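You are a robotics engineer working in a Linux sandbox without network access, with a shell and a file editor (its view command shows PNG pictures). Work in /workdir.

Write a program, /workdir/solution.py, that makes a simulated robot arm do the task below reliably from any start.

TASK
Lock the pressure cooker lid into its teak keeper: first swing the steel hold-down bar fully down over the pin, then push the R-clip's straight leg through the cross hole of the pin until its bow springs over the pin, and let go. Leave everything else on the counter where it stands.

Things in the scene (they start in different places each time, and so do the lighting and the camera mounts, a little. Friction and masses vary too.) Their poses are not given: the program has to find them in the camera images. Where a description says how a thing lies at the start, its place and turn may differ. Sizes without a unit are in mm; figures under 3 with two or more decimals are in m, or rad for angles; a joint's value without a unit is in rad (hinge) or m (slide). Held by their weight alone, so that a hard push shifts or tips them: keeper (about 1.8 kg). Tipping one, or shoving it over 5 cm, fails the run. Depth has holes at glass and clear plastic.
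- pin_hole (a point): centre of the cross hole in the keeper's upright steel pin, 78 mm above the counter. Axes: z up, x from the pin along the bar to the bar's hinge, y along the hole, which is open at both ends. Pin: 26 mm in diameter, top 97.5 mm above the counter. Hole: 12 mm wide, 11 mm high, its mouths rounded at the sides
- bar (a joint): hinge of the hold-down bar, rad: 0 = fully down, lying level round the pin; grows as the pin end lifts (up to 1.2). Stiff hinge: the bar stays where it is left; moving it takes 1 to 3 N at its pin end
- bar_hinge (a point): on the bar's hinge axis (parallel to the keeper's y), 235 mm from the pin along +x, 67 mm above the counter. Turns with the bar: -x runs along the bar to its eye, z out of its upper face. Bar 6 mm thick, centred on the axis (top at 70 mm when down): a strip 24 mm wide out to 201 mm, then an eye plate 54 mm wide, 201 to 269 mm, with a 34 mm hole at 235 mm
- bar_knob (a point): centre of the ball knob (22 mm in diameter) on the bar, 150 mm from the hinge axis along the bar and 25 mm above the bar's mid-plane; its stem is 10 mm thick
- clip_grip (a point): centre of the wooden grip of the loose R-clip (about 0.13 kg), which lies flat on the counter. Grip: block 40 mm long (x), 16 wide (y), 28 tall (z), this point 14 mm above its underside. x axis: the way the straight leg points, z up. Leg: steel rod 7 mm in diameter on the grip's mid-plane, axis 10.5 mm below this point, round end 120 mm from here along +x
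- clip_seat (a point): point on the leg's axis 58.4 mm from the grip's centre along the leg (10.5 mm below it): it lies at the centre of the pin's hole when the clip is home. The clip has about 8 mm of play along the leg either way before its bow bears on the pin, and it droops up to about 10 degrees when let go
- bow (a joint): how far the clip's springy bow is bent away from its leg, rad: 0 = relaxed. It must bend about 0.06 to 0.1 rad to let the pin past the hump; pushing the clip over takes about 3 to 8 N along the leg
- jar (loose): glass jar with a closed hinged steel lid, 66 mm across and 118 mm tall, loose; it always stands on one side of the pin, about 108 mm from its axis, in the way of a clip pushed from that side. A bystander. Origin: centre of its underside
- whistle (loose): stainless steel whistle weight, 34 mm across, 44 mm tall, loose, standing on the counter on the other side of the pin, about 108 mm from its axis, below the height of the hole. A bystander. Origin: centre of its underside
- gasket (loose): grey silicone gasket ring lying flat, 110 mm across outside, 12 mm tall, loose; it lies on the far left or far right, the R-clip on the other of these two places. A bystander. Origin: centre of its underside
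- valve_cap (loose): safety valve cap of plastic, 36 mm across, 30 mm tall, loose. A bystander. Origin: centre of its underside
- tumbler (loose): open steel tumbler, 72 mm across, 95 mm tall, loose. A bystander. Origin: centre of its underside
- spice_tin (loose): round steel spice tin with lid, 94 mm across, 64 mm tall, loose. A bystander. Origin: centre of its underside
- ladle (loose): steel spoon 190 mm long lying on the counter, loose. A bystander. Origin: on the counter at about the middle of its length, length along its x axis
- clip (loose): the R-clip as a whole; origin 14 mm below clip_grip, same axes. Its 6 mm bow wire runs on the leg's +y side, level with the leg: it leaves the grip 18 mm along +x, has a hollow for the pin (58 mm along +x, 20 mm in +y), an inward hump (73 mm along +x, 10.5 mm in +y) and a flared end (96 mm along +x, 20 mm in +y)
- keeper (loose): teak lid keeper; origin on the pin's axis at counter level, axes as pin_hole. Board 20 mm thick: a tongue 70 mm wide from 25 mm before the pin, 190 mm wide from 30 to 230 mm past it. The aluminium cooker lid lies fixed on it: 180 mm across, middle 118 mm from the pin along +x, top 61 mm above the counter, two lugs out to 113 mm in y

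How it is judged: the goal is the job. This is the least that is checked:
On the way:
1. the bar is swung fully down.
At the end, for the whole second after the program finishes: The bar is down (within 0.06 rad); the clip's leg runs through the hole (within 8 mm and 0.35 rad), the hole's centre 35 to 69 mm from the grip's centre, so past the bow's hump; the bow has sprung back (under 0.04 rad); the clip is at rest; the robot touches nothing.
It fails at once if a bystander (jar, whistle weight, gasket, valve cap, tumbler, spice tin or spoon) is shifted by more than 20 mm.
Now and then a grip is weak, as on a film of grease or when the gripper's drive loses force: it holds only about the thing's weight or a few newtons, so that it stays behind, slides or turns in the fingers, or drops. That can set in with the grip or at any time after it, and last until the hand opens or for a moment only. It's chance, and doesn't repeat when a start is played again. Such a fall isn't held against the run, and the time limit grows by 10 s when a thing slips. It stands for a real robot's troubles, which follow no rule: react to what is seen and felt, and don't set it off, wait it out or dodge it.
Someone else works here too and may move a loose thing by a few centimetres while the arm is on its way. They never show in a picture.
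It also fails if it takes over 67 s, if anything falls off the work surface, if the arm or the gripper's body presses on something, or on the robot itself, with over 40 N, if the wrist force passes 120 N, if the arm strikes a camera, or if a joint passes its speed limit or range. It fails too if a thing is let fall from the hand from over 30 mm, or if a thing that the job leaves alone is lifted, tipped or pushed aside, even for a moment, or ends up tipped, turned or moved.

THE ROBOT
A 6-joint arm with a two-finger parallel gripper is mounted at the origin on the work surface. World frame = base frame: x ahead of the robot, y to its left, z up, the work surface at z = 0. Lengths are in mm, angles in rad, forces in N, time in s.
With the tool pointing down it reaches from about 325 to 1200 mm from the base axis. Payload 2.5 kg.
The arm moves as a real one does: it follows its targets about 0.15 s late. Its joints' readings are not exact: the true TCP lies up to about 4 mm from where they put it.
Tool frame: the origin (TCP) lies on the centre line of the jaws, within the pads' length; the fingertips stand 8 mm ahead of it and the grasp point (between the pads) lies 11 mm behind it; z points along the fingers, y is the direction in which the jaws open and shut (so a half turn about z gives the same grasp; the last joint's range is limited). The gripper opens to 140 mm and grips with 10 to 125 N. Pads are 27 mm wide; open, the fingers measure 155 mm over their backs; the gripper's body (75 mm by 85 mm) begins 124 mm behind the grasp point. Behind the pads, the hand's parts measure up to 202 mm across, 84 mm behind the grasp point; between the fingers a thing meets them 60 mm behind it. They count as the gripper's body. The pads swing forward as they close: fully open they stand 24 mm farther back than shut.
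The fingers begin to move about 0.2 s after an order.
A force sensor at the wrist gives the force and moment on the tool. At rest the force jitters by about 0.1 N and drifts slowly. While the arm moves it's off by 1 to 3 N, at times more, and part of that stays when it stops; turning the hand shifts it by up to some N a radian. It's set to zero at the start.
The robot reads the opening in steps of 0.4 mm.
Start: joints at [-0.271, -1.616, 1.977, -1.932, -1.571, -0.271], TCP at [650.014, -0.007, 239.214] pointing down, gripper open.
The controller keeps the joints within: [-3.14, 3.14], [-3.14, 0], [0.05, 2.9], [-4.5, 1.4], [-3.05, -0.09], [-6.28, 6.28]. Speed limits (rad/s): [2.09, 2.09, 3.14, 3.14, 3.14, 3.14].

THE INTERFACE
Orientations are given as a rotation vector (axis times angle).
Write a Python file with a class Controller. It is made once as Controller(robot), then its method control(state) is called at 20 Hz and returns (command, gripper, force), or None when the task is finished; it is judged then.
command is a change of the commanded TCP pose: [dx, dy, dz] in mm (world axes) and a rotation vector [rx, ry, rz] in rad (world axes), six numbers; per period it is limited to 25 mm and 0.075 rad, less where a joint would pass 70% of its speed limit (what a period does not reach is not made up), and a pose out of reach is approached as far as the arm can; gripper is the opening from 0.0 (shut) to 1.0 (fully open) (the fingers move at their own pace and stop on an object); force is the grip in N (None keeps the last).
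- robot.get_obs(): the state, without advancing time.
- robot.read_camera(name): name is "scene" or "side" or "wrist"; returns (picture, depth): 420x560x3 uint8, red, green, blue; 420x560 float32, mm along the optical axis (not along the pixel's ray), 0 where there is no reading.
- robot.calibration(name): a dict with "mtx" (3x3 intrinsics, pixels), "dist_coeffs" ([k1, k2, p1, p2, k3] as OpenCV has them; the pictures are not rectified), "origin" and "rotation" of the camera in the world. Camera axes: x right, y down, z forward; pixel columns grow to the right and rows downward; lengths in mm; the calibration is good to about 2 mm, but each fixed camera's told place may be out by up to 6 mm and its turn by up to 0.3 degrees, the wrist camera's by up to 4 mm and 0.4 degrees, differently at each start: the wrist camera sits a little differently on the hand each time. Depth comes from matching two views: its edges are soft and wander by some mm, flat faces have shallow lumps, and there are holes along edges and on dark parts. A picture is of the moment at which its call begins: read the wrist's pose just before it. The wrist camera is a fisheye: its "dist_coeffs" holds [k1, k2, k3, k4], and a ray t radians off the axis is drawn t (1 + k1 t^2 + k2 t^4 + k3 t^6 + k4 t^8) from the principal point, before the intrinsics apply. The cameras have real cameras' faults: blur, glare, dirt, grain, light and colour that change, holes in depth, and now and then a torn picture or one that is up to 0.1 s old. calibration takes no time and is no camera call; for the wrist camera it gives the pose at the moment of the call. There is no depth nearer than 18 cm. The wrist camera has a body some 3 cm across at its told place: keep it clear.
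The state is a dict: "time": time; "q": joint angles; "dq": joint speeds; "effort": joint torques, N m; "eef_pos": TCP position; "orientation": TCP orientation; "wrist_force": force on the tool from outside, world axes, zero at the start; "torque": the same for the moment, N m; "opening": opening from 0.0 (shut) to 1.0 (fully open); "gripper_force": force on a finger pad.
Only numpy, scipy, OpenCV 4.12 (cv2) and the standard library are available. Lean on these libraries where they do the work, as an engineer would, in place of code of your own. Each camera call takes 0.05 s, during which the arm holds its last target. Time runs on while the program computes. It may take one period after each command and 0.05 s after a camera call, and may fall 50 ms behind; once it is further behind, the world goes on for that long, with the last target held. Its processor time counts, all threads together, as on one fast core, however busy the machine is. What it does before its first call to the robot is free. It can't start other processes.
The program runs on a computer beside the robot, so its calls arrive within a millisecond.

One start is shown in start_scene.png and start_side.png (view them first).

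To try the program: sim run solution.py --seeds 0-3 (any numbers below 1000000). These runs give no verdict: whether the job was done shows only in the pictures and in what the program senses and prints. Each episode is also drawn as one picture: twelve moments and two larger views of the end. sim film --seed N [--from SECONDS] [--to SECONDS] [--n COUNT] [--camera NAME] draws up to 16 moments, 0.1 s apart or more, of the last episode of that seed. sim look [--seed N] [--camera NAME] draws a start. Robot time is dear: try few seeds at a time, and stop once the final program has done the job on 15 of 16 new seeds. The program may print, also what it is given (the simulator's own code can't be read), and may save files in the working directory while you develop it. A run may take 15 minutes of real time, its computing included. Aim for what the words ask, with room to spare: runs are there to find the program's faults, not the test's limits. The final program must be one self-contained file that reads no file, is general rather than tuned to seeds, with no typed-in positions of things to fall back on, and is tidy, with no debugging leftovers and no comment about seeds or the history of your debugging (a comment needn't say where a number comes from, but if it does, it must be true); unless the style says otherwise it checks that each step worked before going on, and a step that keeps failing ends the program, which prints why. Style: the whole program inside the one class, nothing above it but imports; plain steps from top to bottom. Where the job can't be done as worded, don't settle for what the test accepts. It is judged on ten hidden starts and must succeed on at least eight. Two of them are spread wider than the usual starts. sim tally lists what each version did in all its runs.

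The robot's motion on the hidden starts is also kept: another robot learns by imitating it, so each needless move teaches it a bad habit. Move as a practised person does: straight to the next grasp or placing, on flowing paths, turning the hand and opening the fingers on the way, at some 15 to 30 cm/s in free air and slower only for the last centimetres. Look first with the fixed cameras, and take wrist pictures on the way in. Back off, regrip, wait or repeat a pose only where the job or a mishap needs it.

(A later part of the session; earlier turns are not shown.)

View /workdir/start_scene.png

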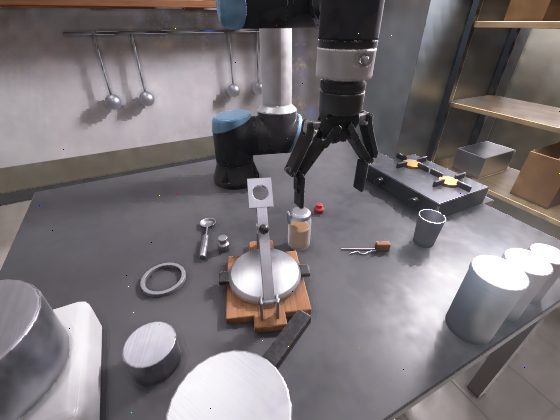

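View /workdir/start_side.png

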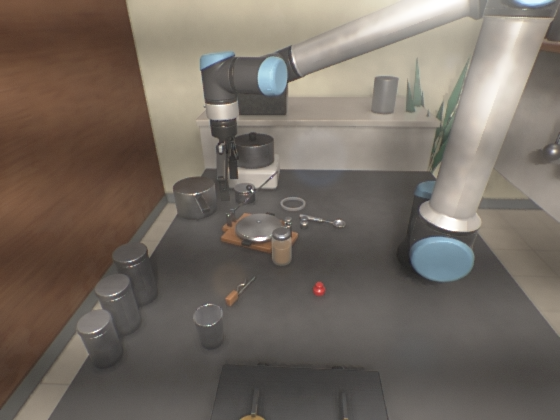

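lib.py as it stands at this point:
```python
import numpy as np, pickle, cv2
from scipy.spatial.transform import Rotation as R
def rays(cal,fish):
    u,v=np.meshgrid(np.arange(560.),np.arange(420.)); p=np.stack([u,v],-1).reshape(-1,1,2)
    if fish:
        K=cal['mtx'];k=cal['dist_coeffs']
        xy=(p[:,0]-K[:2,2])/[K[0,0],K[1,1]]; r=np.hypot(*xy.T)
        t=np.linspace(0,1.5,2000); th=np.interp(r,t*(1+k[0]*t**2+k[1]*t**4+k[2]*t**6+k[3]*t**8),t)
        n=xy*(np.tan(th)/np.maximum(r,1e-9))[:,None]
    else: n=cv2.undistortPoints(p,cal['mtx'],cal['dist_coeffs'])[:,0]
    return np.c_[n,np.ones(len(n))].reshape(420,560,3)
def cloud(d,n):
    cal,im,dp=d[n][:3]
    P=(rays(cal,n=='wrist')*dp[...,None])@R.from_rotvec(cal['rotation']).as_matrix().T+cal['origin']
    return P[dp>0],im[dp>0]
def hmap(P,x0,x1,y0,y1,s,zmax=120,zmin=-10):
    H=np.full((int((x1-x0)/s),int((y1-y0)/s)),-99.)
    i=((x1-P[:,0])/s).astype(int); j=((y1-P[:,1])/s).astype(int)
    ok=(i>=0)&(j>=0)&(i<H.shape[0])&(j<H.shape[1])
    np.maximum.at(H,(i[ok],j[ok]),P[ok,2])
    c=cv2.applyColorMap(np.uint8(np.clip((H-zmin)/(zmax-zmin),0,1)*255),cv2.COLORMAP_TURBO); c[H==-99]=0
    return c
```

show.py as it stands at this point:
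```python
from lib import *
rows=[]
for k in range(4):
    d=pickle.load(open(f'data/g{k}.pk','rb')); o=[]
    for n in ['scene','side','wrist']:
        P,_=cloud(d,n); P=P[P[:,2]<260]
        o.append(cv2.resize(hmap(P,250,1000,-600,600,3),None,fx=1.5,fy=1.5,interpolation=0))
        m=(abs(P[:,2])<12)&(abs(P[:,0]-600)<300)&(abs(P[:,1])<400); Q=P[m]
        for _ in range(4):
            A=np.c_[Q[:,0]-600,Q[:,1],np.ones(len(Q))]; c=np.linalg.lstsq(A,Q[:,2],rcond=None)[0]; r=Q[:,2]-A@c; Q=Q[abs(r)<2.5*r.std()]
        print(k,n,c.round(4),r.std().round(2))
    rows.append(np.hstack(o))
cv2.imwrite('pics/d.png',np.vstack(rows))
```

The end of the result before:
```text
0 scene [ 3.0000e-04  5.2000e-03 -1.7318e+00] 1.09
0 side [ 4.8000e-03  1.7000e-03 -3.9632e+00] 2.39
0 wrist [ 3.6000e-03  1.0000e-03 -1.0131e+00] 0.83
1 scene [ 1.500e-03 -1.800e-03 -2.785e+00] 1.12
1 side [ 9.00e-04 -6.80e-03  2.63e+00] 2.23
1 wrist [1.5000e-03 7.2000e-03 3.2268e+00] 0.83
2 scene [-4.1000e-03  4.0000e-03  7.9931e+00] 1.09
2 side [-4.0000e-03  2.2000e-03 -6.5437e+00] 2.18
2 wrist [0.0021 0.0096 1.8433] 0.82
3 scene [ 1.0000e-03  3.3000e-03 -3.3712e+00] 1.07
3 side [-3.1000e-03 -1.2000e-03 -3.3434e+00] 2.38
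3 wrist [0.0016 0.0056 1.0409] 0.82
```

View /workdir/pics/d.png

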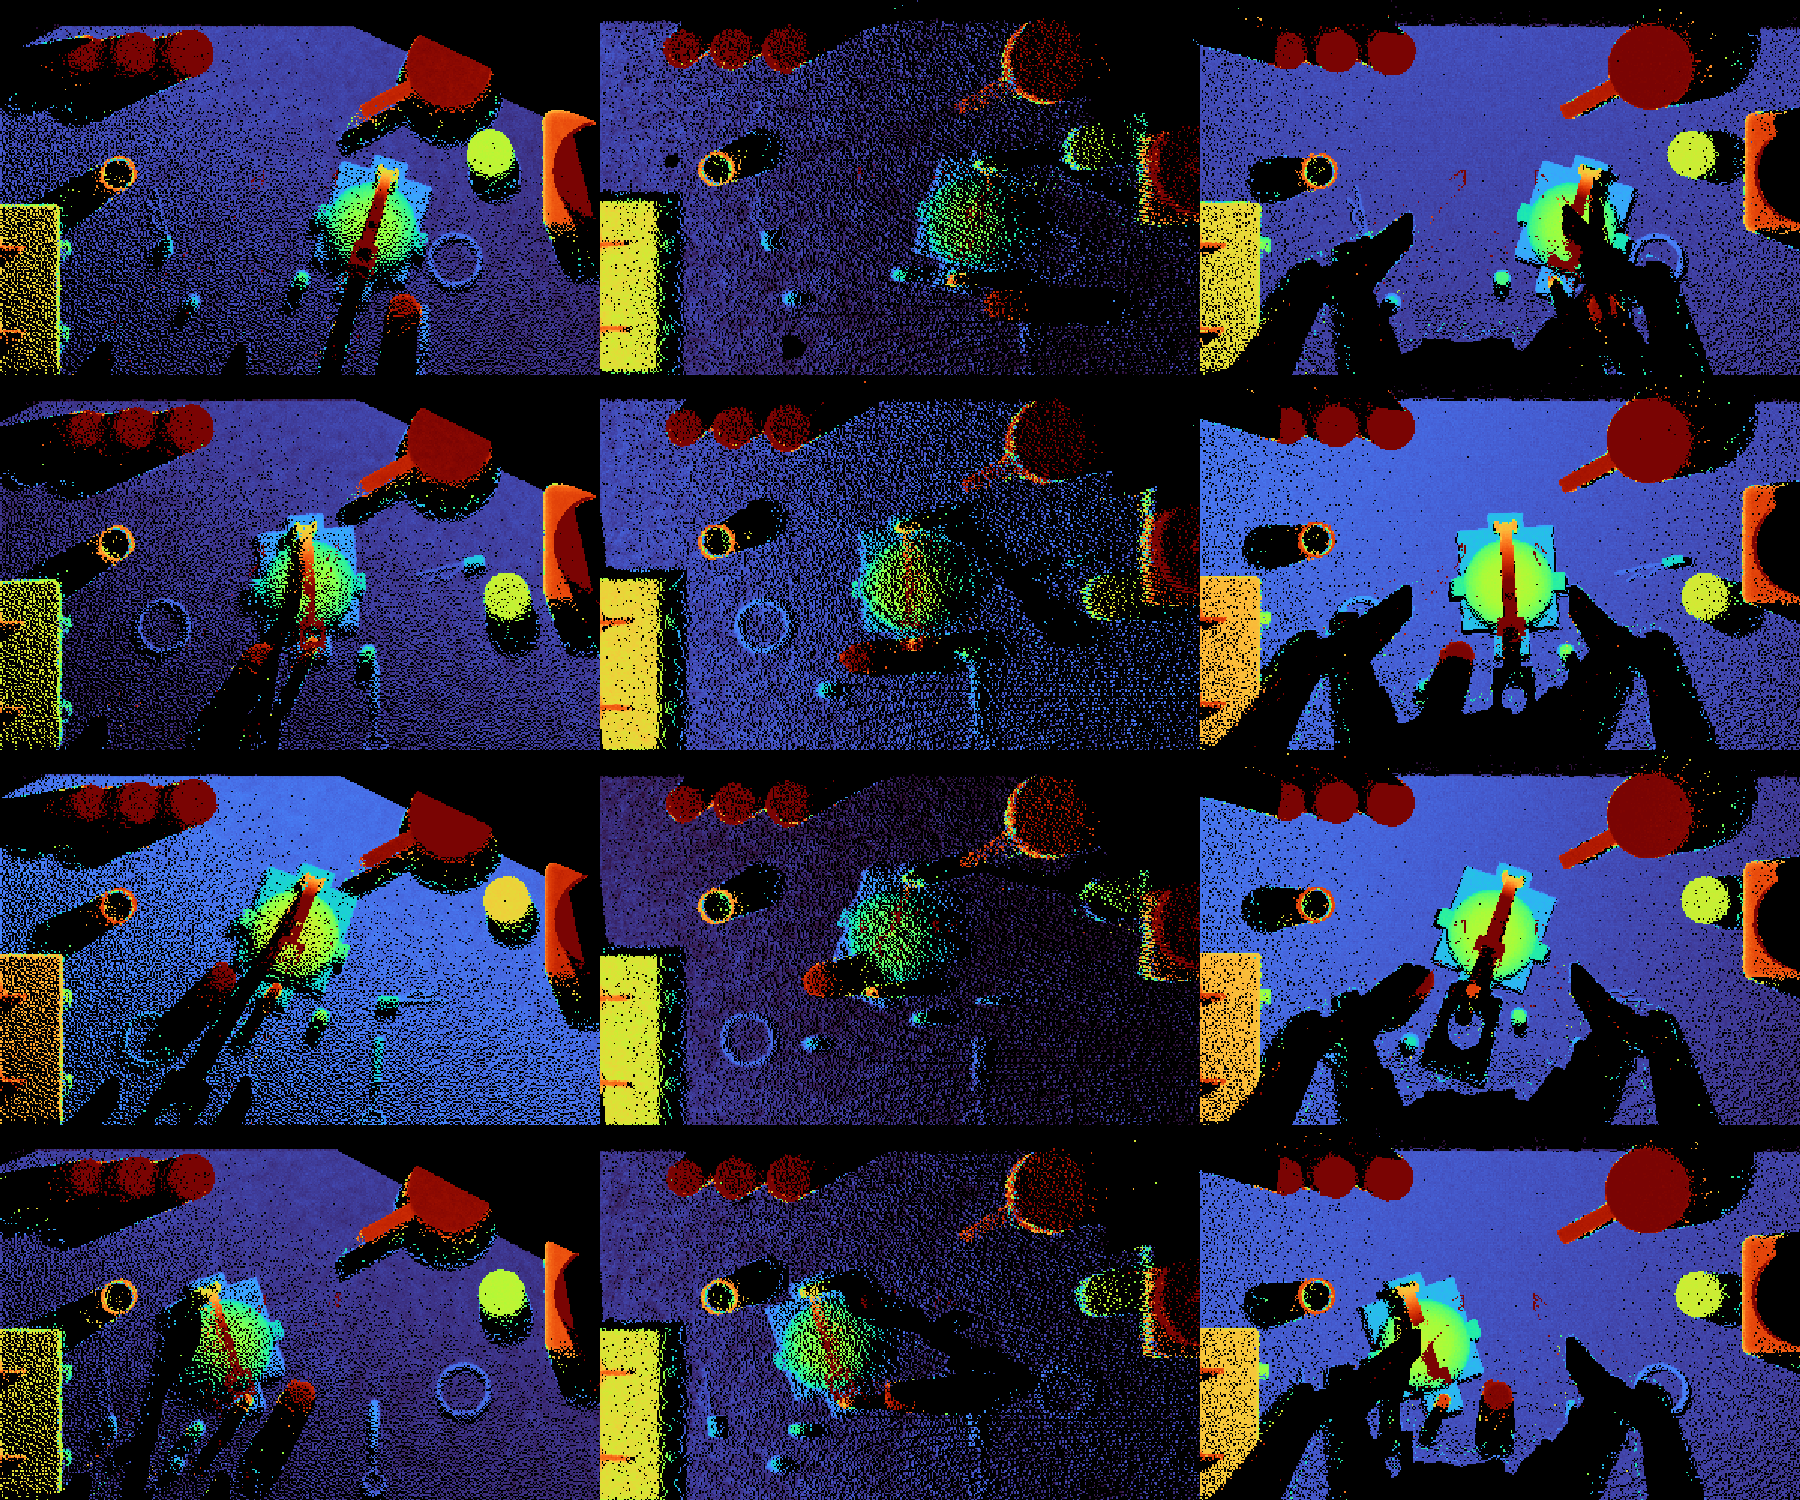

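```bash
cd /workdir; cat >> lib.py <<'E'
def level(P):
    m=(abs(P[:,2])<15)&(abs(P[:,0]-600)<300)&(abs(P[:,1])<400); Q=P[m][::7]
    for _ in range(4):
        A=np.c_[Q[:,0],Q[:,1],np.ones(len(Q))]; c=np.linalg.lstsq(A,Q[:,2],rcond=None)[0]; r=Q[:,2]-A@c; Q=Q[abs(r)<2.5*r.std()]
    P=P.copy(); P[:,2]-=P[:,0]*c[0]+P[:,1]*c[1]+c[2]; return P
E
cat > show.py <<'E'
from lib import *
d=pickle.load(open(f'data/g1.pk','rb'))
P,_=cloud(d,'wrist'); P=level(P)
a=cv2.resize(hmap(P,400,760,-180,150,2.5,100,0),None,fx=6,fy=6,interpolation=0)
b=cv2.resize(d['wrist'][1][150:330,200:365,::-1],(a.shape[1],a.shape[0]),interpolation=cv2.INTER_CUBIC)
cv2.imwrite('pics/d.png',np.hstack([a,b]))
m=(P[:,2]>35)&(P[:,2]<63)&(abs(P[:,0]-580)<100)&(abs(P[:,1]+15)<95); Q=P[m]
from scipy.optimize import least_squares
f=lambda p:Q[:,2]-(p[2]-p[3]*(np.hypot(Q[:,0]-p[0],Q[:,1]-p[1])/90)**2)
p=least_squares(f,[580,-15,60,15],loss='cauchy').x;print(p)
r=np.hypot(P[:,0]-p[0],P[:,1]-p[1])
for x in range(10,110,4): print(x,np.percentile(P[(abs(r-x)<1)&(P[:,2]<70),2],[20,50,80]).round(1))
E
python3 show.py
```

View /workdir/pics/d.png

```text
[582.11507617 -16.91099719  57.96764785  19.27341686]
Traceback (most recent call last):
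  File "/workdir/show.py", line 12, in <module>
    for x in range(10,110,4): print(x,np.percentile(P[(abs(r-x)<1)&(P[:,2]<70),2],[20,50,80]).round(1))
                                      ~~~~~~~~~~~~~^^^^^^^^^^^^^^^^^^^^^^^^^^^^^^^^^^^^^^^^^^
IndexError: index -1 is out of bounds for axis 0 with size 0
```

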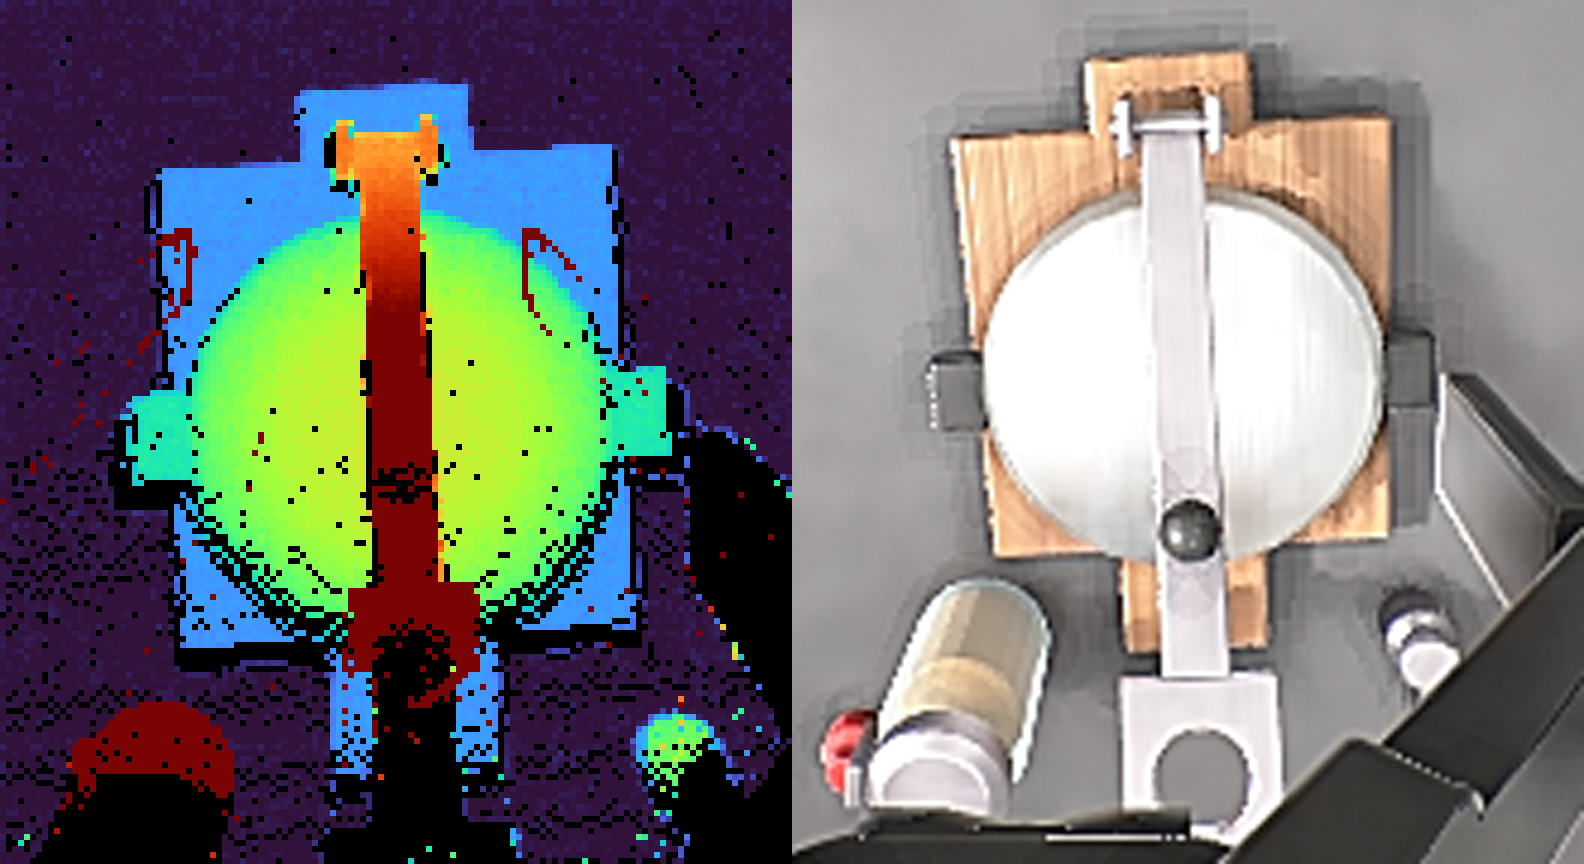

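```bash
cd /workdir; sed -i 's/range(10,110,4)/range(18,110,4)/' show.py; cat >> show.py <<'E'
E
python3 show.py; cat > show2.py <<'E'
from lib import *
rows=[]
for n in ['scene','side']:
  o=[];o2=[]
  for k in range(8):
    d=pickle.load(open(f'data/g{k}.pk','rb'))
    cal,im,dp=d[n]
    P=(rays(cal,False)*dp[...,None])@R.from_rotvec(cal['rotation']).as_matrix().T+cal['origin']
    z=level(P.reshape(-1,3))[:,2].reshape(420,560)
    c={'scene':[(375,220),(195,310),(215,265),(370,205),(220,285),(380,215),(355,215),(228,305)],'side':[(255,305),(255,210),(285,220),(295,338),(262,215),(275,338),(283,315),(245,225)]}[n][k]
    s=np.s_[c[1]-30:c[1]+30,c[0]-35:c[0]+35]
    h=cv2.applyColorMap(np.uint8(np.clip((z+5)/40,0,1)*255),cv2.COLORMAP_TURBO);h[dp==0]=0
    o.append(im[s][...,::-1]);o2.append(h[s])
  rows+=[np.hstack(o),np.hstack(o2)]
cv2.imwrite('pics/d.png',cv2.resize(np.vstack(rows),None,fx=3.5,fy=3.5,interpolation=0))
E
python3 show2.py
```

View /workdir/pics/d.png

```text
[582.11507617 -16.91099719  57.96764785  19.27341686]
18 [55.6 56.  57.3]
22 [55.1 55.6 56.5]
26 [54.9 55.6 56.7]
30 [54.3 55.1 56. ]
34 [54.1 54.6 55.4]
38 [53.7 54.4 55. ]
42 [53.  53.6 54.4]
46 [52.8 53.4 54.1]
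50 [52.1 52.8 53.3]
54 [50.9 51.5 52.1]
58 [49.4 50.2 50.9]
62 [48.2 48.8 49.6]
66 [46.9 47.5 48.3]
70 [45.8 46.3 47. ]
74 [44.3 44.9 45.7]
78 [43.2 43.7 44.4]
82 [41.5 42.3 43. ]
86 [37.4 38.6 39.8]
90 [21.7 27.9 33.5]
94 [19.5 20.5 31.3]
98 [19.1 20.  21.5]
102 [19.  20.  21.6]
106 [18.6 19.8 22.1]
```

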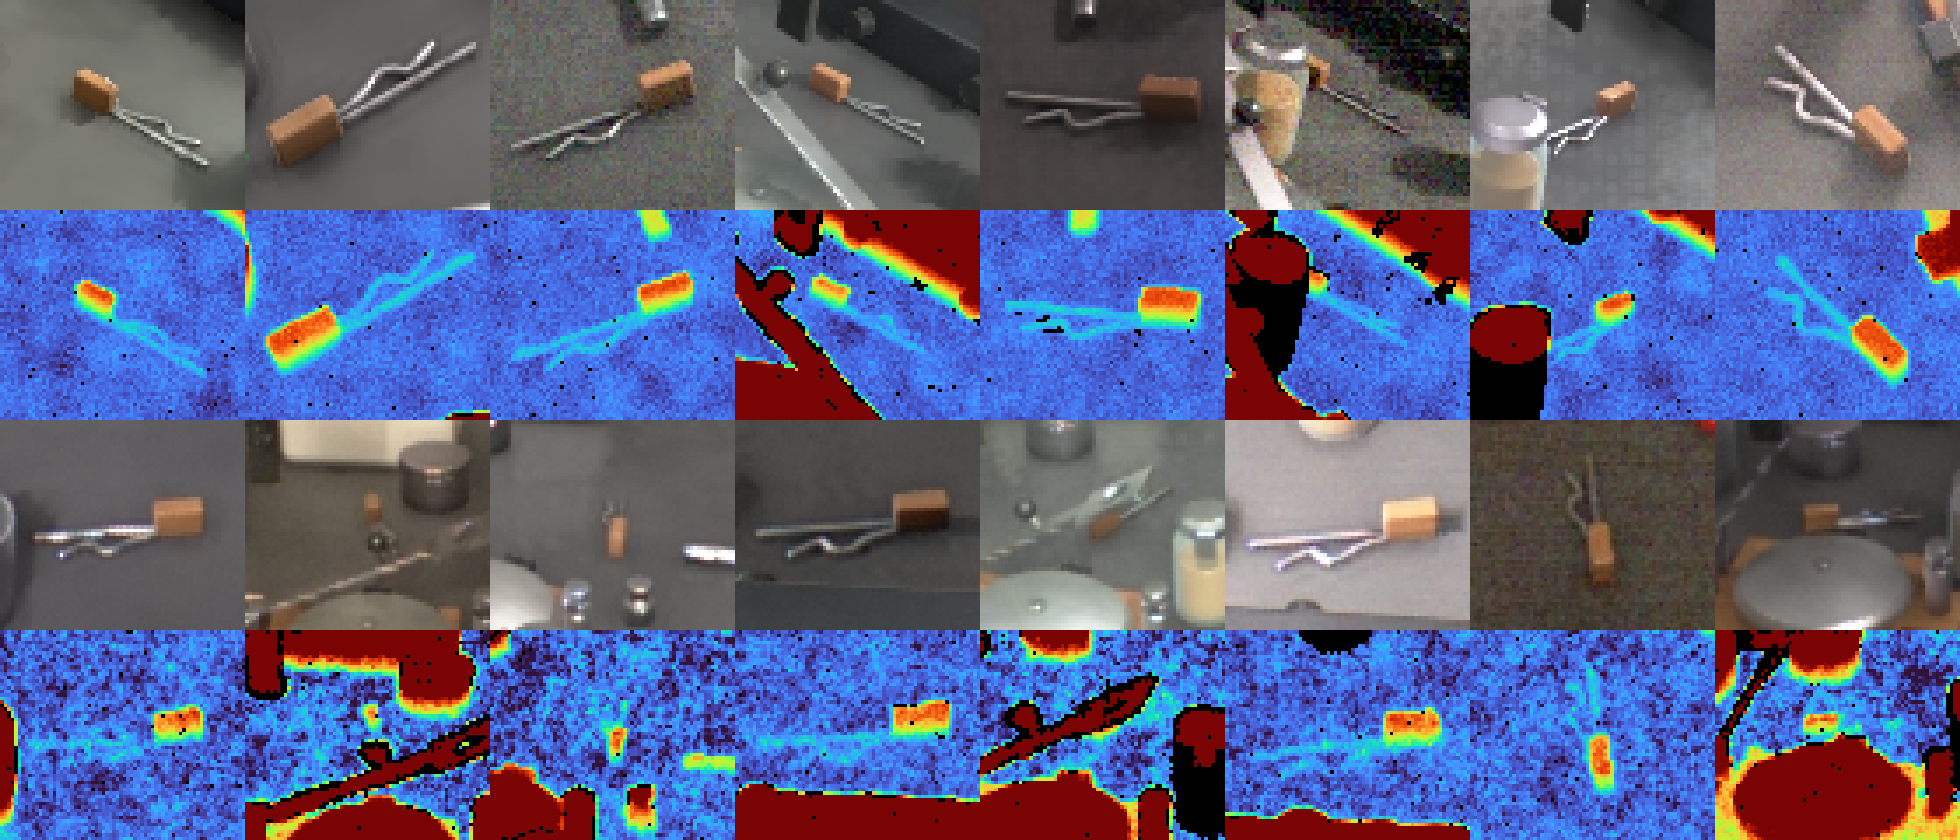

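```bash
cd /workdir; cat > per.py <<'E'
import cv2
import numpy as np
from scipy.optimize import least_squares
from scipy.spatial.transform import Rotation


class Controller:
    # ---------------------------------------------------------------- geometry

    @staticmethod
    def frame(x=0.0, y=0.0, z=0.0, yaw=0.0, pitch=0.0, roll=0.0):
        """The 4x4 transform of a pose."""
        T = np.eye(4)
        T[:3, :3] = Rotation.from_euler("ZYX", [yaw, pitch, roll]).as_matrix()
        T[:3, 3] = x, y, z
        return T

    @staticmethod
    def pose(T):
        """The pose (x, y, z, yaw, pitch, roll) of a 4x4 transform."""
        return np.r_[T[:3, 3], Rotation.from_matrix(T[:3, :3]).as_euler("ZYX")]

    @staticmethod
    def local(T, points):
        """Points as seen from the frame T."""
        return (points - T[:3, 3]) @ T[:3, :3]

    @staticmethod
    def solid(*gaps):
        """Signed distance to a solid, from the signed distances to its square-set faces."""
        gaps = np.array(gaps)
        return np.sqrt((np.maximum(gaps, 0) ** 2).sum(0)) + np.minimum(gaps.max(0), 0)

    def bar_distance(self, p, angle):
        """Signed distance from points in the keeper's frame to the bar with its knob."""
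        x, y, z = 235 - p[..., 0], p[..., 1], p[..., 2] - 67
        along = x * np.cos(angle) + z * np.sin(angle)
        up = z * np.cos(angle) - x * np.sin(angle)
        strip = self.solid(abs(along - 100) - 105, abs(y) - 12, abs(up) - 3)
        eye = self.solid(abs(along - 235) - 34, abs(y) - 27, abs(up) - 3, 17 - np.hypot(along - 235, y))
        knob = np.sqrt((along - 150) ** 2 + y ** 2 + (up - 25) ** 2) - 11
        return np.minimum(np.minimum(strip, eye), knob)

    def base_distance(self, p):
        """Signed distance from points in the keeper's frame to its board, lid and pin."""
        x, y, z = p[..., 0], p[..., 1], p[..., 2]
        radius = np.hypot(x - 118, y)
        dome = np.interp(radius, [0, 18, 50, 83, 90], [57, 56, 53, 42, 38])
        return np.min([self.solid(abs(x - 130) - 100, abs(y) - 95, z - 20),
                       self.solid(abs(x - 117.5) - 142.5, abs(y) - 35, z - 20),
                       self.solid(abs(x - 118) - 18, abs(y) - 113, abs(z - 30) - 6),
                       self.solid(radius - 90, z - dome),
                       self.solid(np.hypot(x, y) - 13, z - 97.5)], axis=0)

    def keeper_distance(self, p, angle):
        return np.minimum(self.base_distance(p), self.bar_distance(p, angle))

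    def clip_distance(self, p):
        """Signed distance from points to the clip, whose frame lies on the leg's axis under the grip's centre."""
        x, y, z = p[..., 0], p[..., 1], p[..., 2]
        grip = self.solid(abs(x) - 20, abs(y) - 8, abs(z - 10.5) - 14)
        leg = np.sqrt((x - np.clip(x, 0, 116.5)) ** 2 + y ** 2 + z ** 2) - 3.5
        parts = [grip, leg]
        for (x0, y0), (x1, y1) in zip(self.BOW, self.BOW[1:]):
            dx, dy = x1 - x0, y1 - y0
            s = np.clip(((x - x0) * dx + (y - y0) * dy) / (dx * dx + dy * dy), 0, 1)
            parts.append(np.sqrt((x - x0 - s * dx) ** 2 + (y - y0 - s * dy) ** 2 + z ** 2) - 3)
        return np.min(parts, axis=0)

    BOW = ((18, 5), (58, 20), (73, 10.5), (96, 20))

    # -------------------------------------------------------------- perception

    def pixel_rays(self, name):
        """Each pixel's ray in the camera's frame, scaled to unit depth."""
        cal = self.robot.calibration(name)
        pixels = np.mgrid[:420, :560][::-1].reshape(2, -1).T.astype(np.float32)[:, None]
        undistort = cv2.fisheye.undistortPoints if name == "wrist" else cv2.undistortPoints
        flat = undistort(pixels, np.asarray(cal["mtx"]), np.asarray(cal["dist_coeffs"]))[:, 0]
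        return np.c_[flat, np.ones(len(flat))].astype(np.float32)

    def look(self, name):
        """A picture as coloured points over the counter, levelled on it, and that levelling's inverse."""
        cal = self.robot.calibration(name)
        picture, depth = self.robot.read_camera(name)
        eye = np.asarray(cal["origin"], np.float32)
        turn = Rotation.from_rotvec(cal["rotation"]).as_matrix().astype(np.float32)
        points = (self.rays[name] * depth.reshape(-1, 1)) @ turn.T + eye
        keep = (depth.ravel() > 0) & (abs(points[:, 2] - 150) < 190) & (np.hypot(points[:, 0], points[:, 1]) < 1200)
        points, colours = points[keep], picture.reshape(-1, 3)[keep]

        flat = points[::23].astype(float)
        counts, edges = np.histogram(flat[:, 2], 20, (-40, 40))
        plane = np.array([0, 0, edges[counts.argmax()] + 2])
        rows = np.c_[flat[:, :2], np.ones(len(flat))]
        for band in (8, 5, 3):
            on = abs(flat[:, 2] - rows @ plane) < band
            plane = np.linalg.lstsq(rows[on], flat[on, 2], rcond=None)[0]
        tilt = self.frame(*eye, 0, -plane[0], plane[1])
        counter = tilt @ self.frame(-eye[0], -eye[1], plane @ [eye[0], eye[1], 1] - eye[2])
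        return self.local(counter.astype(np.float32), points), colours, counter

    @staticmethod
    def thin(points, count):
        """At most count of the points, evenly picked."""
        return points[np.linspace(0, len(points) - 1, min(count, len(points))).astype(int)]

    @staticmethod
    def footprint(points, cell):
        """A top view of the arm's reach, 1 where there are points."""
        size = int(2400 / cell) + 2
        view = np.zeros((size, size), np.uint8)
        index = ((points[:, :2] + 1200) / cell).astype(int).clip(0, size - 1)
        view[index[:, 0], index[:, 1]] = 1
        return view, index

    @staticmethod
    def fit(residual, start, scale):
        """Robust least squares from a nearby start."""
        return least_squares(residual, start, loss="cauchy", f_scale=1.5, x_scale=scale,
                             ftol=1e-3, xtol=1e-5, max_nfev=12).x

    def find_keeper(self, points):
        """The keeper's pose (x, y, yaw) and the bar's angle with no earlier guess."""
        z = points[:, 2]
        high, _ = self.footprint(points[(z > 38) & (z < 60)], 8)
        low, _ = self.footprint(points[z < 28], 8)
        disc = cv2.getStructuringElement(cv2.MORPH_ELLIPSE, (21, 21)).astype(np.float32)
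        score = cv2.filter2D(high.astype(np.float32) - low, -1, disc)
        lid = (np.array(np.unravel_index(score.argmax(), score.shape)) + 0.5) * 8 - 1200

        reach = np.hypot(*(points[:, :2] - lid).T)
        board = self.thin(points[(reach > 95) & (reach < 155) & (z < 28)], 700)
        poses = [(*(lid - 118 * np.array([np.cos(yaw), np.sin(yaw)])), 0, yaw)
                 for yaw in np.linspace(-np.pi, np.pi, 60, endpoint=False)]
        p = np.array([self.local(self.frame(*pose), board) for pose in poses])
        miss = np.minimum(abs(np.minimum(self.base_distance(p), p[..., 2])), 8)
        x, y, _, yaw = poses[miss.sum(1).argmin()]
        return np.array([x, y, yaw])

    def fit_keeper(self, points, guess):
        """Refine the keeper's (x, y, yaw); gives it with the bar's angle and the share of points that agree."""
        p = self.local(self.frame(guess[0], guess[1], 0, guess[2]), points)
        x, y, z = p.T
        strip = self.thin(p[(abs(y) < 20) & (x > -40) & (x < 215) & (z > 63)], 400)
        angles = np.arange(0, 1.25, 0.025)
        votes = (abs(self.bar_distance(strip[None], angles[:, None]) ) < 4).sum(1)
        angle = angles[votes.argmax()]

        box = (abs(x - 117) < 160) & (abs(y) < 125) & (z < 330)
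        near = self.thin(points[box], 12000)
        p = self.local(self.frame(guess[0], guess[1], 0, guess[2]), near)
        near = self.thin(near[self.keeper_distance(p, angle) < 10], 2500)

        def residual(v):
            p = self.local(self.frame(v[0], v[1], 0, v[2]), near)
            return np.minimum(self.keeper_distance(p, v[3]), p[:, 2])

        v = self.fit(residual, [*guess, angle], [1, 1, 0.01, 0.01])
        return v[:3], v[3], np.mean(abs(residual(v)) < 3)
E
sed -i 's/strip = self.solid(abs(along - 100) - 105, abs(y) - 12, abs(up) - 3)/y = np.broadcast_to(y, up.shape)\n        &/' per.py
cat > t1.py <<'E'
from lib import *; import per,time
class Rb:
    def __init__(s,d): s.d=d
    def calibration(s,n): return s.d[n][0]
    def read_camera(s,n): return s.d[n][1:3]
c=per.Controller(); o=[]
for k in range(8):
    c.robot=Rb(pickle.load(open(f'data/g{k}.pk','rb'))); t=time.time()
    c.rays={n:c.pixel_rays(n) for n in ['scene','side','wrist']}; t1=time.time()
    L={n:c.look(n) for n in c.rays}; t2=time.time()
    g=c.find_keeper(np.vstack([L[n][0] for n in ('scene','side')])); t3=time.time()
    print(k,g.round(2),round(t1-t,3),round(t2-t1,3),round(t3-t2,3))
    for n in L:
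        t=time.time(); v,a,q=c.fit_keeper(L[n][0],g); print('   ',n,v.round(3),round(a,3),round(q,2),round(time.time()-t,3),c.pose(L[n][2]).round(3))
        if n=='wrist':
            p=c.local(c.frame(v[0],v[1],0,v[2]),L[n][0]); o.append(p[p[:,2]<66])
p=np.vstack(o);cv2.imwrite('pics/d.png',cv2.resize(hmap(p,-50,280,-150,150,1,65,0),None,fx=3,fy=3,interpolation=0))
E
OMP_NUM_THREADS=1 python3 t1.py
```

```text
0 [ 4.3578e+02 -1.1154e+02 -3.1000e-01] 0.074 0.04 0.026
    scene [ 4.30209e+02 -1.11186e+02 -2.87000e-01] 0.74 0.94 0.022 [ 3.580e-01  2.873e+00 -2.171e+00  0.000e+00 -1.000e-03  5.000e-03]
    side [ 4.39532e+02 -1.11921e+02 -2.82000e-01] 0.73 0.68 0.02 [ 3.687e+00  1.372e+00 -6.803e+00  0.000e+00 -5.000e-03  2.000e-03]
    wrist [ 4.29998e+02 -1.10811e+02 -2.95000e-01] 0.741 0.97 0.022 [ 1.670e+00  4.410e-01 -3.192e+00  0.000e+00 -4.000e-03  1.000e-03]
1 [ 4.6265e+02 -3.2330e+01  1.0000e-01] 0.079 0.032 0.023
    scene [ 4.5930e+02 -2.3664e+01  5.9000e-02] 0.41 0.93 0.016 [ 7.730e-01 -8.950e-01 -3.619e+00  0.000e+00 -1.000e-03 -2.000e-03]
    side [ 4.61228e+02 -2.59760e+01  6.30000e-02] 0.409 0.75 0.016 [ 5.460e-01 -3.725e+00  1.768e+00  0.000e+00 -1.000e-03 -5.000e-03]
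    wrist [ 4.6314e+02 -2.5947e+01  5.3000e-02] 0.411 0.98 0.023 [ 7.190e-01  3.231e+00  2.272e+00  0.000e+00 -2.000e-03  7.000e-03]
2 [ 5.1578e+02  4.0460e+01 -3.1000e-01] 0.066 0.031 0.021
    scene [ 5.19982e+02  4.92380e+01 -3.39000e-01] 0.877 0.94 0.021 [-2.3920e+00  2.1320e+00  1.0591e+01 -0.0000e+00  4.0000e-03  4.0000e-03]
    side [ 5.20825e+02  4.81640e+01 -3.28000e-01] 0.887 0.75 0.018 [-3.290e+00  1.704e+00 -3.938e+00  0.000e+00  5.000e-03  2.000e-03]
    wrist [ 5.18957e+02  5.04900e+01 -3.41000e-01] 0.878 0.98 0.018 [ 1.017e+00  4.380e+00  4.890e-01  0.000e+00 -2.000e-03  1.000e-02]
3 [4.4378e+02 1.0354e+02 3.1000e-01] 0.06 0.029 0.02
    scene [4.46686e+02 1.07925e+02 3.14000e-01] 0.549 0.93 0.018 [ 4.750e-01  1.648e+00 -3.953e+00  0.000e+00 -1.000e-03  3.000e-03]
    side [4.48092e+02 1.05398e+02 3.19000e-01] 0.562 0.8 0.017 [-1.738e+00 -6.290e-01 -2.012e+00  0.000e+00  2.000e-03 -1.000e-03]
    wrist [4.46952e+02 1.11866e+02 3.10000e-01] 0.554 0.97 0.016 [ 7.680e-01  2.526e+00  3.800e-02 -0.000e+00 -2.000e-03  6.000e-03]
4 [ 4.9658e+02  6.0530e+01 -2.1000e-01] 0.065 0.03 0.025
    scene [ 4.9789e+02  5.7042e+01 -1.9500e-01] 0.542 0.93 0.018 [-1.621e+00  7.210e-01  4.470e+00  0.000e+00  3.000e-03  1.000e-03]
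    side [ 4.99309e+02  5.91410e+01 -1.87000e-01] 0.541 0.78 0.017 [ 0.299 -0.104  2.679 -0.    -0.    -0.   ]
    wrist [ 4.98775e+02  5.67240e+01 -1.94000e-01] 0.545 0.97 0.019 [-3.560e-01  1.238e+00  1.615e+00  0.000e+00  1.000e-03  3.000e-03]
5 [ 5.1065e+02  1.2033e+02 -1.0000e-01] 0.065 0.031 0.02
    scene [ 5.12531e+02  1.33030e+02 -1.45000e-01] 0.385 0.93 0.02 [-1.34  -1.009  0.573  0.     0.002 -0.002]
    side [ 5.13104e+02  1.29569e+02 -1.49000e-01] 0.382 0.77 0.024 [ 9.000e-01  1.897e+00 -2.918e+00  0.000e+00 -1.000e-03  3.000e-03]
    wrist [ 5.18309e+02  1.33485e+02 -1.61000e-01] 0.385 0.97 0.02 [ 1.719  1.675 -3.019  0.    -0.004  0.004]
6 [ 5.3978e+02  4.6000e-01 -3.1000e-01] 0.079 0.033 0.019
    scene [ 5.37378e+02  2.70000e-01 -2.91000e-01] 0.744 0.94 0.018 [-1.542e+00  6.390e-01  6.883e+00  0.000e+00  3.000e-03  1.000e-03]
    side [ 5.40921e+02 -2.12200e+00 -2.96000e-01] 0.743 0.76 0.013 [-1.779e+00  2.046e+00 -3.977e+00 -0.000e+00  2.000e-03  3.000e-03]
    wrist [ 5.41392e+02  1.62000e-01 -2.95000e-01] 0.744 0.97 0.017 [ 6.050e-01  2.459e+00 -4.050e+00  0.000e+00 -1.000e-03  5.000e-03]
7 [ 5.1065e+02 -3.1670e+01 -1.0000e-01] 0.064 0.03 0.02
    scene [ 5.10534e+02 -3.07870e+01 -8.60000e-02] 0.995 0.93 0.017 [ 1.173  0.183 -1.368  0.    -0.002  0.   ]
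    side [ 5.08293e+02 -2.58690e+01 -9.20000e-02] 1.159 0.73 0.018 [ 2.519e+00 -6.780e-01  2.131e+00 -0.000e+00 -4.000e-03 -1.000e-03]
    wrist [ 5.1286e+02 -3.3419e+01 -9.5000e-02] 0.992 0.97 0.015 [ 5.830e-01  2.843e+00  2.419e+00  0.000e+00 -1.000e-03  6.000e-03]
```

```bash
cd /workdir; python3 - <<'E'
src=open('per.py').read()
geo=src[src.index("    # ---------------------------------------------------------------- geometry"):]
geo=geo.replace("    BOW = ((18, 5), (58, 20), (73, 10.5), (96, 20))\n\n","")
head='''import cv2
import numpy as np
from scipy.optimize import least_squares
from scipy.spatial import cKDTree
from scipy.spatial.transform import Rotation


class Controller:
    BOW = ((18, 5), (58, 20), (73, 10.5), (96, 20))
    SMOOTHING = np.hanning(9)[1:-1] / 4
    DOWN = np.diag([1.0, -1.0, -1.0])

    def __init__(self, robot):
        self.robot = robot
        self.rays = {name: self.pixel_rays(name) for name in ("scene", "side", "wrist")}
        self.steps = self.job()

    def control(self, state):
        self.state = state
        return next(self.steps, None)

    def job(self):
        self.opening, self.force = 1.0, 60.0
        self.sent = np.r_[self.state["eef_pos"], 0, 0, 0]
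        self.sent = self.hand()
        self.halt()
        self.survey()
        yield from self.lower_bar()
        yield from self.pick_clip()
        yield from self.insert()

    def survey(self):
        views = [self.look(name) for name in ("scene", "side")]
        points = np.vstack([v[0] for v in views])
        self.keeper, self.angle, _ = self.fit_keeper(views[0][0], self.find_keeper(points))
        self.K = self.frame(*self.keeper[:2], 0, self.keeper[2])
        p = self.local(self.K, points)
        tall = (abs(p[:, 0]) < 60) & (abs(abs(p[:, 1]) - 108) < 50) & (abs(p[:, 2] - 105) < 25)
        self.side = np.sign(np.sign(p[tall, 1]).sum())
        colours = np.vstack([v[1] for v in views])
        self.clip, q = self.find_clip(points, colours)
        print("survey", self.keeper, self.angle, self.side, self.pose(self.clip), q)

    def on_bar(self, angle):
        x = 235 - 203 * np.cos(angle) + 3 * np.sin(angle) + 13.5
        z = 67 + 203 * np.sin(angle) + 3 * np.cos(angle) + 8
        return self.pose(self.frame(*self.keeper[:2], 0, self.keeper[2]) @ self.frame(x, 0, z))

    def watch_keeper(self):
        points, _, counter = self.look("wrist")
        keeper, angle, agree = self.fit_keeper(points, self.keeper)
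        print("  K", round(self.state["time"], 2), keeper, round(angle, 3), round(agree, 2), counter[2] @ [*keeper[:2], 0, 1])
        if agree > 0.85:
            self.keeper, self.angle = keeper, angle
            self.K = counter @ self.frame(*keeper[:2], 0, keeper[2])
        return points, counter

    def watch_clip(self):
        points, counter = self.watch_keeper()
        clip, q = self.find_clip(points, near=self.clip[:2, 3])
        print("  C", self.pose(clip), q)
        if q > 0.6:
            self.clip = clip

    def watch_both(self):
        hand = self.frame(*self.hand())
        points, counter = self.watch_keeper()
        held, q = self.fit_held(points, np.linalg.inv(counter) @ hand)
        print("  G", self.pose(held), q, "rel", self.pose(np.linalg.inv(self.K) @ hand @ held))
        if q > 0.6:
            self.held = held

    def lower_bar(self):
        self.watch_keeper()
        self.opening = 0.0
        start = self.angle
        yield from self.move(lambda: self.on_bar(self.angle + 0.15), 200)
        while self.state["opening"] > 0.03:
            yield from self.tick()
        for angle in np.linspace(start + 0.1, 0.04, 8):
            yield from self.move(lambda: self.on_bar(angle), 110)
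        rest = 0
        stopped = yield from self.move(lambda: self.on_bar(-0.05), 15, stop=lambda: self.state["wrist_force"][2] > 10)
        print("bar", stopped, self.state["eef_pos"], self.state["wrist_force"])

    def over_clip(self, z):
        x, y, _, yaw, _, _ = self.pose(self.clip)
        return np.array([x, y, z, yaw, 0, 0])

    def pick_clip(self):
        up = self.lead.copy(); up[2] = 145
        yield from self.move(lambda: up, 200)
        self.opening = 0.3
        yield from self.move(lambda: self.over_clip(140), 280, self.watch_clip, 10)
        yield from self.move(lambda: self.over_clip(50), 150, self.watch_clip, 5)
        yield from self.move(lambda: self.over_clip(16), 70, self.watch_clip, 4)
        yield from self.settle()
        self.watch_clip()
        self.opening = 0.0
        for _ in range(16):
            yield from self.tick()
        self.held = self.frame(0, 0, -12.5)
        self.watch_both()

    def at_hole(self, distance, lift=0):
        clip = self.K @ self.frame(0, -self.side * distance, 78 + lift, self.side * np.pi / 2)
        return self.pose(clip @ np.linalg.inv(self.held))

    def insert(self):
        up = self.lead.copy(); up[2] = 160
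        yield from self.move(lambda: up, 200, self.watch_both, 7)
        yield from self.move(lambda: self.at_hole(160, 65), 250, self.watch_both, 10)
        yield from self.move(lambda: self.at_hole(148), 120, self.watch_both, 4)
        yield from self.settle()
        for _ in range(3):
            self.watch_both()
            yield from self.move(lambda: self.at_hole(146), 30)
        yield from self.settle()
        rest = self.state["wrist_force"].copy()
        stop = lambda: np.linalg.norm(self.state["wrist_force"] - rest) > 20
        stopped = yield from self.move(lambda: self.at_hole(115), 30, self.watch_both, 10, stop)
        if not stopped:
            stopped = yield from self.move(lambda: self.at_hole(58), 50, self.watch_both, 10, stop)
        yield from self.settle()
        self.watch_both()
        print("stopped", stopped)
        self.opening = 0.35
        for _ in range(14):
            yield from self.tick()
        up = self.lead.copy(); up[2] += 60
        yield from self.move(lambda: up, 150)
        yield from self.settle()
        self.watch_both()

    # ------------------------------------------------------------------ motion

    def hand(self):
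        """The hand's measured pose; yaw, pitch and roll are zero when it points down as at the start."""
        state = self.robot.get_obs()
        T = np.eye(4)
        T[:3, :3] = Rotation.from_rotvec(state["orientation"]).as_matrix() @ self.DOWN
        T[:3, 3] = state["eef_pos"]
        pose = self.pose(T)
        pose[3] = self.nearest_turn(pose[3], self.sent[3])
        return pose

    @staticmethod
    def nearest_turn(yaw, to):
        return to + (yaw - to + np.pi) % (2 * np.pi) - np.pi

    def halt(self):
        self.lead = self.hand()
        self.trail = [self.lead.copy()] * len(self.SMOOTHING)

    def tick(self):
        self.trail = self.trail[1:] + [self.lead.copy()]
        target = self.SMOOTHING @ np.array(self.trail)
        turn = self.frame(*target)[:3, :3] @ self.frame(*self.sent)[:3, :3].T
        command = np.r_[target[:3] - self.sent[:3], Rotation.from_matrix(turn).as_rotvec()]
        self.sent = target
        yield command, self.opening, self.force

    def move(self, goal, speed, watch=None, every=8, stop=None):
        count = 0
        while True:
            if stop and stop():
                self.halt()
                return True
            count += 1
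            if watch and count % every == 0:
                watch()
            gap = goal() - self.lead
            gap[3] = self.nearest_turn(gap[3], 0)
            periods = max(np.linalg.norm(gap[:3]) / (speed * 0.05), np.linalg.norm(gap[3:]) / 0.07, 1)
            self.lead = self.lead + gap / periods
            yield from self.tick()
            if periods == 1:
                return False

    def settle(self):
        for _ in range(30):
            if np.linalg.norm(self.state["eef_pos"] - self.lead[:3]) < 0.7:
                return
            yield from self.tick()

'''
tail='''
    def clip_support(self, tree, frames):
        """For each clip frame, the share of its wires and of its grip's top that have points on them."""
        leg = [(x, 0, 2) for x in range(30, 120, 8)]
        bow = [(x, np.interp(x, *zip(*self.BOW)), 2) for x in range(40, 97, 8)]
        grip = [(x, y, 24.5) for x in (-16, -8, 0, 8, 16) for y in (-4, 4)]
        marks = np.array(leg + bow + grip)
        frames = np.array(frames)
        spots = marks @ frames[:, :3, :3].transpose(0, 2, 1) + frames[:, None, :3, 3]
        distance = tree.query(spots, distance_upper_bound=7)[0]
        return np.clip((7 - distance) / 4, 0, 1).mean(1)

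    def find_clip(self, points, colours=None, near=None):
        z = points[:, 2]
        keep = (z > 4) & (z < 36)
        if near is not None:
            keep &= np.hypot(*(points[:, :2] - near).T) < 220
        keep[keep] = self.base_distance(self.local(self.frame(*self.keeper[:2], 0, self.keeper[2]), points[keep])) > 8
        points = points[keep]
        seeds = points[:, 2] > 20
        if near is None:
            r, g, b = colours[keep].T.astype(float)
            seeds &= (r - b > 0.25 * r) & (g - b > 0.15 * (r - b)) & (r > 1.15 * g)
        else:
            seeds &= np.hypot(*(points[:, :2] - near).T) < 100
        view, index = self.footprint(points[seeds], 6)
        count, labels = cv2.connectedComponents(view)
        labels = labels[index[:, 0], index[:, 1]]
        tree = cKDTree(points)
        best, support = np.eye(4), 0.0
        for label in np.argsort(-np.bincount(labels, minlength=1))[:4]:
            blob = points[seeds][labels == label]
            if len(blob) < 5:
                break
            x, y = blob[:, :2].mean(0)
            yaws = np.linspace(-np.pi, np.pi, 90, endpoint=False)
            yaw = yaws[self.clip_support(tree, [self.frame(x, y, 3.5, a) for a in yaws]).argmax()]
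            around = points[tree.query_ball_point([x, y, 0], 135)]
            around = self.thin(around[self.clip_distance(self.local(self.frame(x, y, 3.5, yaw), around)) < 8], 800)
            if len(around) < 10:
                continue
            x, y, yaw = self.fit(lambda v: self.clip_distance(self.local(self.frame(v[0], v[1], 3.5, v[2]), around)),
                                 [x, y, yaw], [1, 1, 0.01])
            clip = self.frame(x, y, 3.5, yaw)
            share = self.clip_support(tree, [clip])[0]
            if share > support:
                best, support = clip, share
        return best, support

    def fit_held(self, points, hand):
        p = self.local(hand, points)
        keep = (abs(p[:, 0] - 80) < 62) & (abs(p[:, 1] - 8) < 28) & (p[:, 2] > -140) & (p[:, 2] < 40) & (points[:, 2] > 3)
        keep[keep] = self.keeper_distance(self.local(self.frame(*self.keeper[:2], 0, self.keeper[2]), points[keep]), 0.0) > 3
        p = p[keep]
        around = self.thin(p[self.clip_distance(self.local(self.held, p)) < 9], 1000)
        if len(around) < 30:
            return self.held, 0
        v = self.fit(lambda v: self.clip_distance(self.local(self.frame(*v), around)), self.pose(self.held)[:5], [1, 1, 1, .01, .01])
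        held = self.frame(*v)
        return held, self.clip_support(cKDTree(p), [held])[0] * 1.5
'''
open('solution.py','w').write(head+geo+tail)
E
cat > wrap.txt <<'E'


import pickle, os, time as _t
np.set_printoptions(precision=3, suppress=True, linewidth=200)
_Base = Controller
class _Rb:
    def __init__(s, r): s.r=r; s.frames=[]
    def __getattr__(s, n): return getattr(s.r, n)
    def read_camera(s, n):
        cal=s.r.calibration(n); st=s.r.get_obs(); im,dp=s.r.read_camera(n); s.frames.append((n,cal,im,dp,st)); return im,dp
class Controller(_Base):
    def __init__(s, r):
        s.log=[]; super().__init__(_Rb(r))
    def control(s, st):
        try: out=super().control(st)
        except Exception:
            import traceback; print(traceback.format_exc()); out=None
        s.log.append((st,out,s.sent.copy()))
        if out is None or st['time']>64:
            tag='%d'%(s.robot.frames[0][1]['origin'][0]*100%100000)
            print('tag',tag,'t',st['time'])
            pickle.dump((s.log,s.robot.frames),open(f'data/r{tag}.pk','wb')); return None
        return out
E
cat > go.sh <<'E'
cat solution.py wrap.txt $2 > dev.py; sim run dev.py --seeds $1
E
cat > t2.py <<'E'
from lib import *; import solution,time
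np.set_printoptions(precision=2,suppress=True)
class Rb:
    def __init__(s,d): s.d=d
    def calibration(s,n): return s.d[n][0]
    def read_camera(s,n): return s.d[n][1:3]
for k in range(8):
    c=solution.Controller(Rb(pickle.load(open(f'data/g{k}.pk','rb')))); t=time.time(); c.survey(); print(time.time()-t)
E
OMP_NUM_THREADS=1 python3 t2.py
```

```text
survey [ 430.21 -111.19   -0.29] 0.7403590032228266 -1.0 [511.92 263.64   3.5    0.21   0.     0.  ] 0.9522513759421918
0.10896611213684082
survey [459.3  -23.66   0.06] 0.41047212511107056 1.0 [ 626.81 -346.68    3.5     1.8     0.      0.  ] 0.9953545915821594
0.11100268363952637
survey [519.98  49.24  -0.34] 0.8770282087833742 1.0 [ 500.22 -177.82    3.5    -1.56    0.      0.  ] 0.9949317547061037
0.1178891658782959
survey [446.69 107.93   0.31] 0.5488490537645287 -1.0 [396.28 374.4    3.5    0.15   0.     0.  ] 0.972952493623547
0.09137487411499023
survey [497.89  57.04  -0.19] 0.5418497966278123 -1.0 [ 577.01 -192.86    3.5    -2.19    0.      0.  ] 0.9892216947555312
0.10444140434265137
survey [512.53 133.03  -0.15] 0.38494643983723376 1.0 [437.84 358.22   3.5    0.18   0.     0.  ] 0.9801604372488096
0.1171717643737793
survey [537.38   0.27  -0.29] 0.7440645576088549 1.0 [453.76 309.15   3.5   -1.44   0.     0.  ] 0.9879827838320006
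0.11336302757263184
survey [510.53 -30.79  -0.09] 0.9945340797739021 -1.0 [ 661.57 -201.76    3.5    -2.84    0.      0.  ] 0.997591514959878
0.10517168045043945
```

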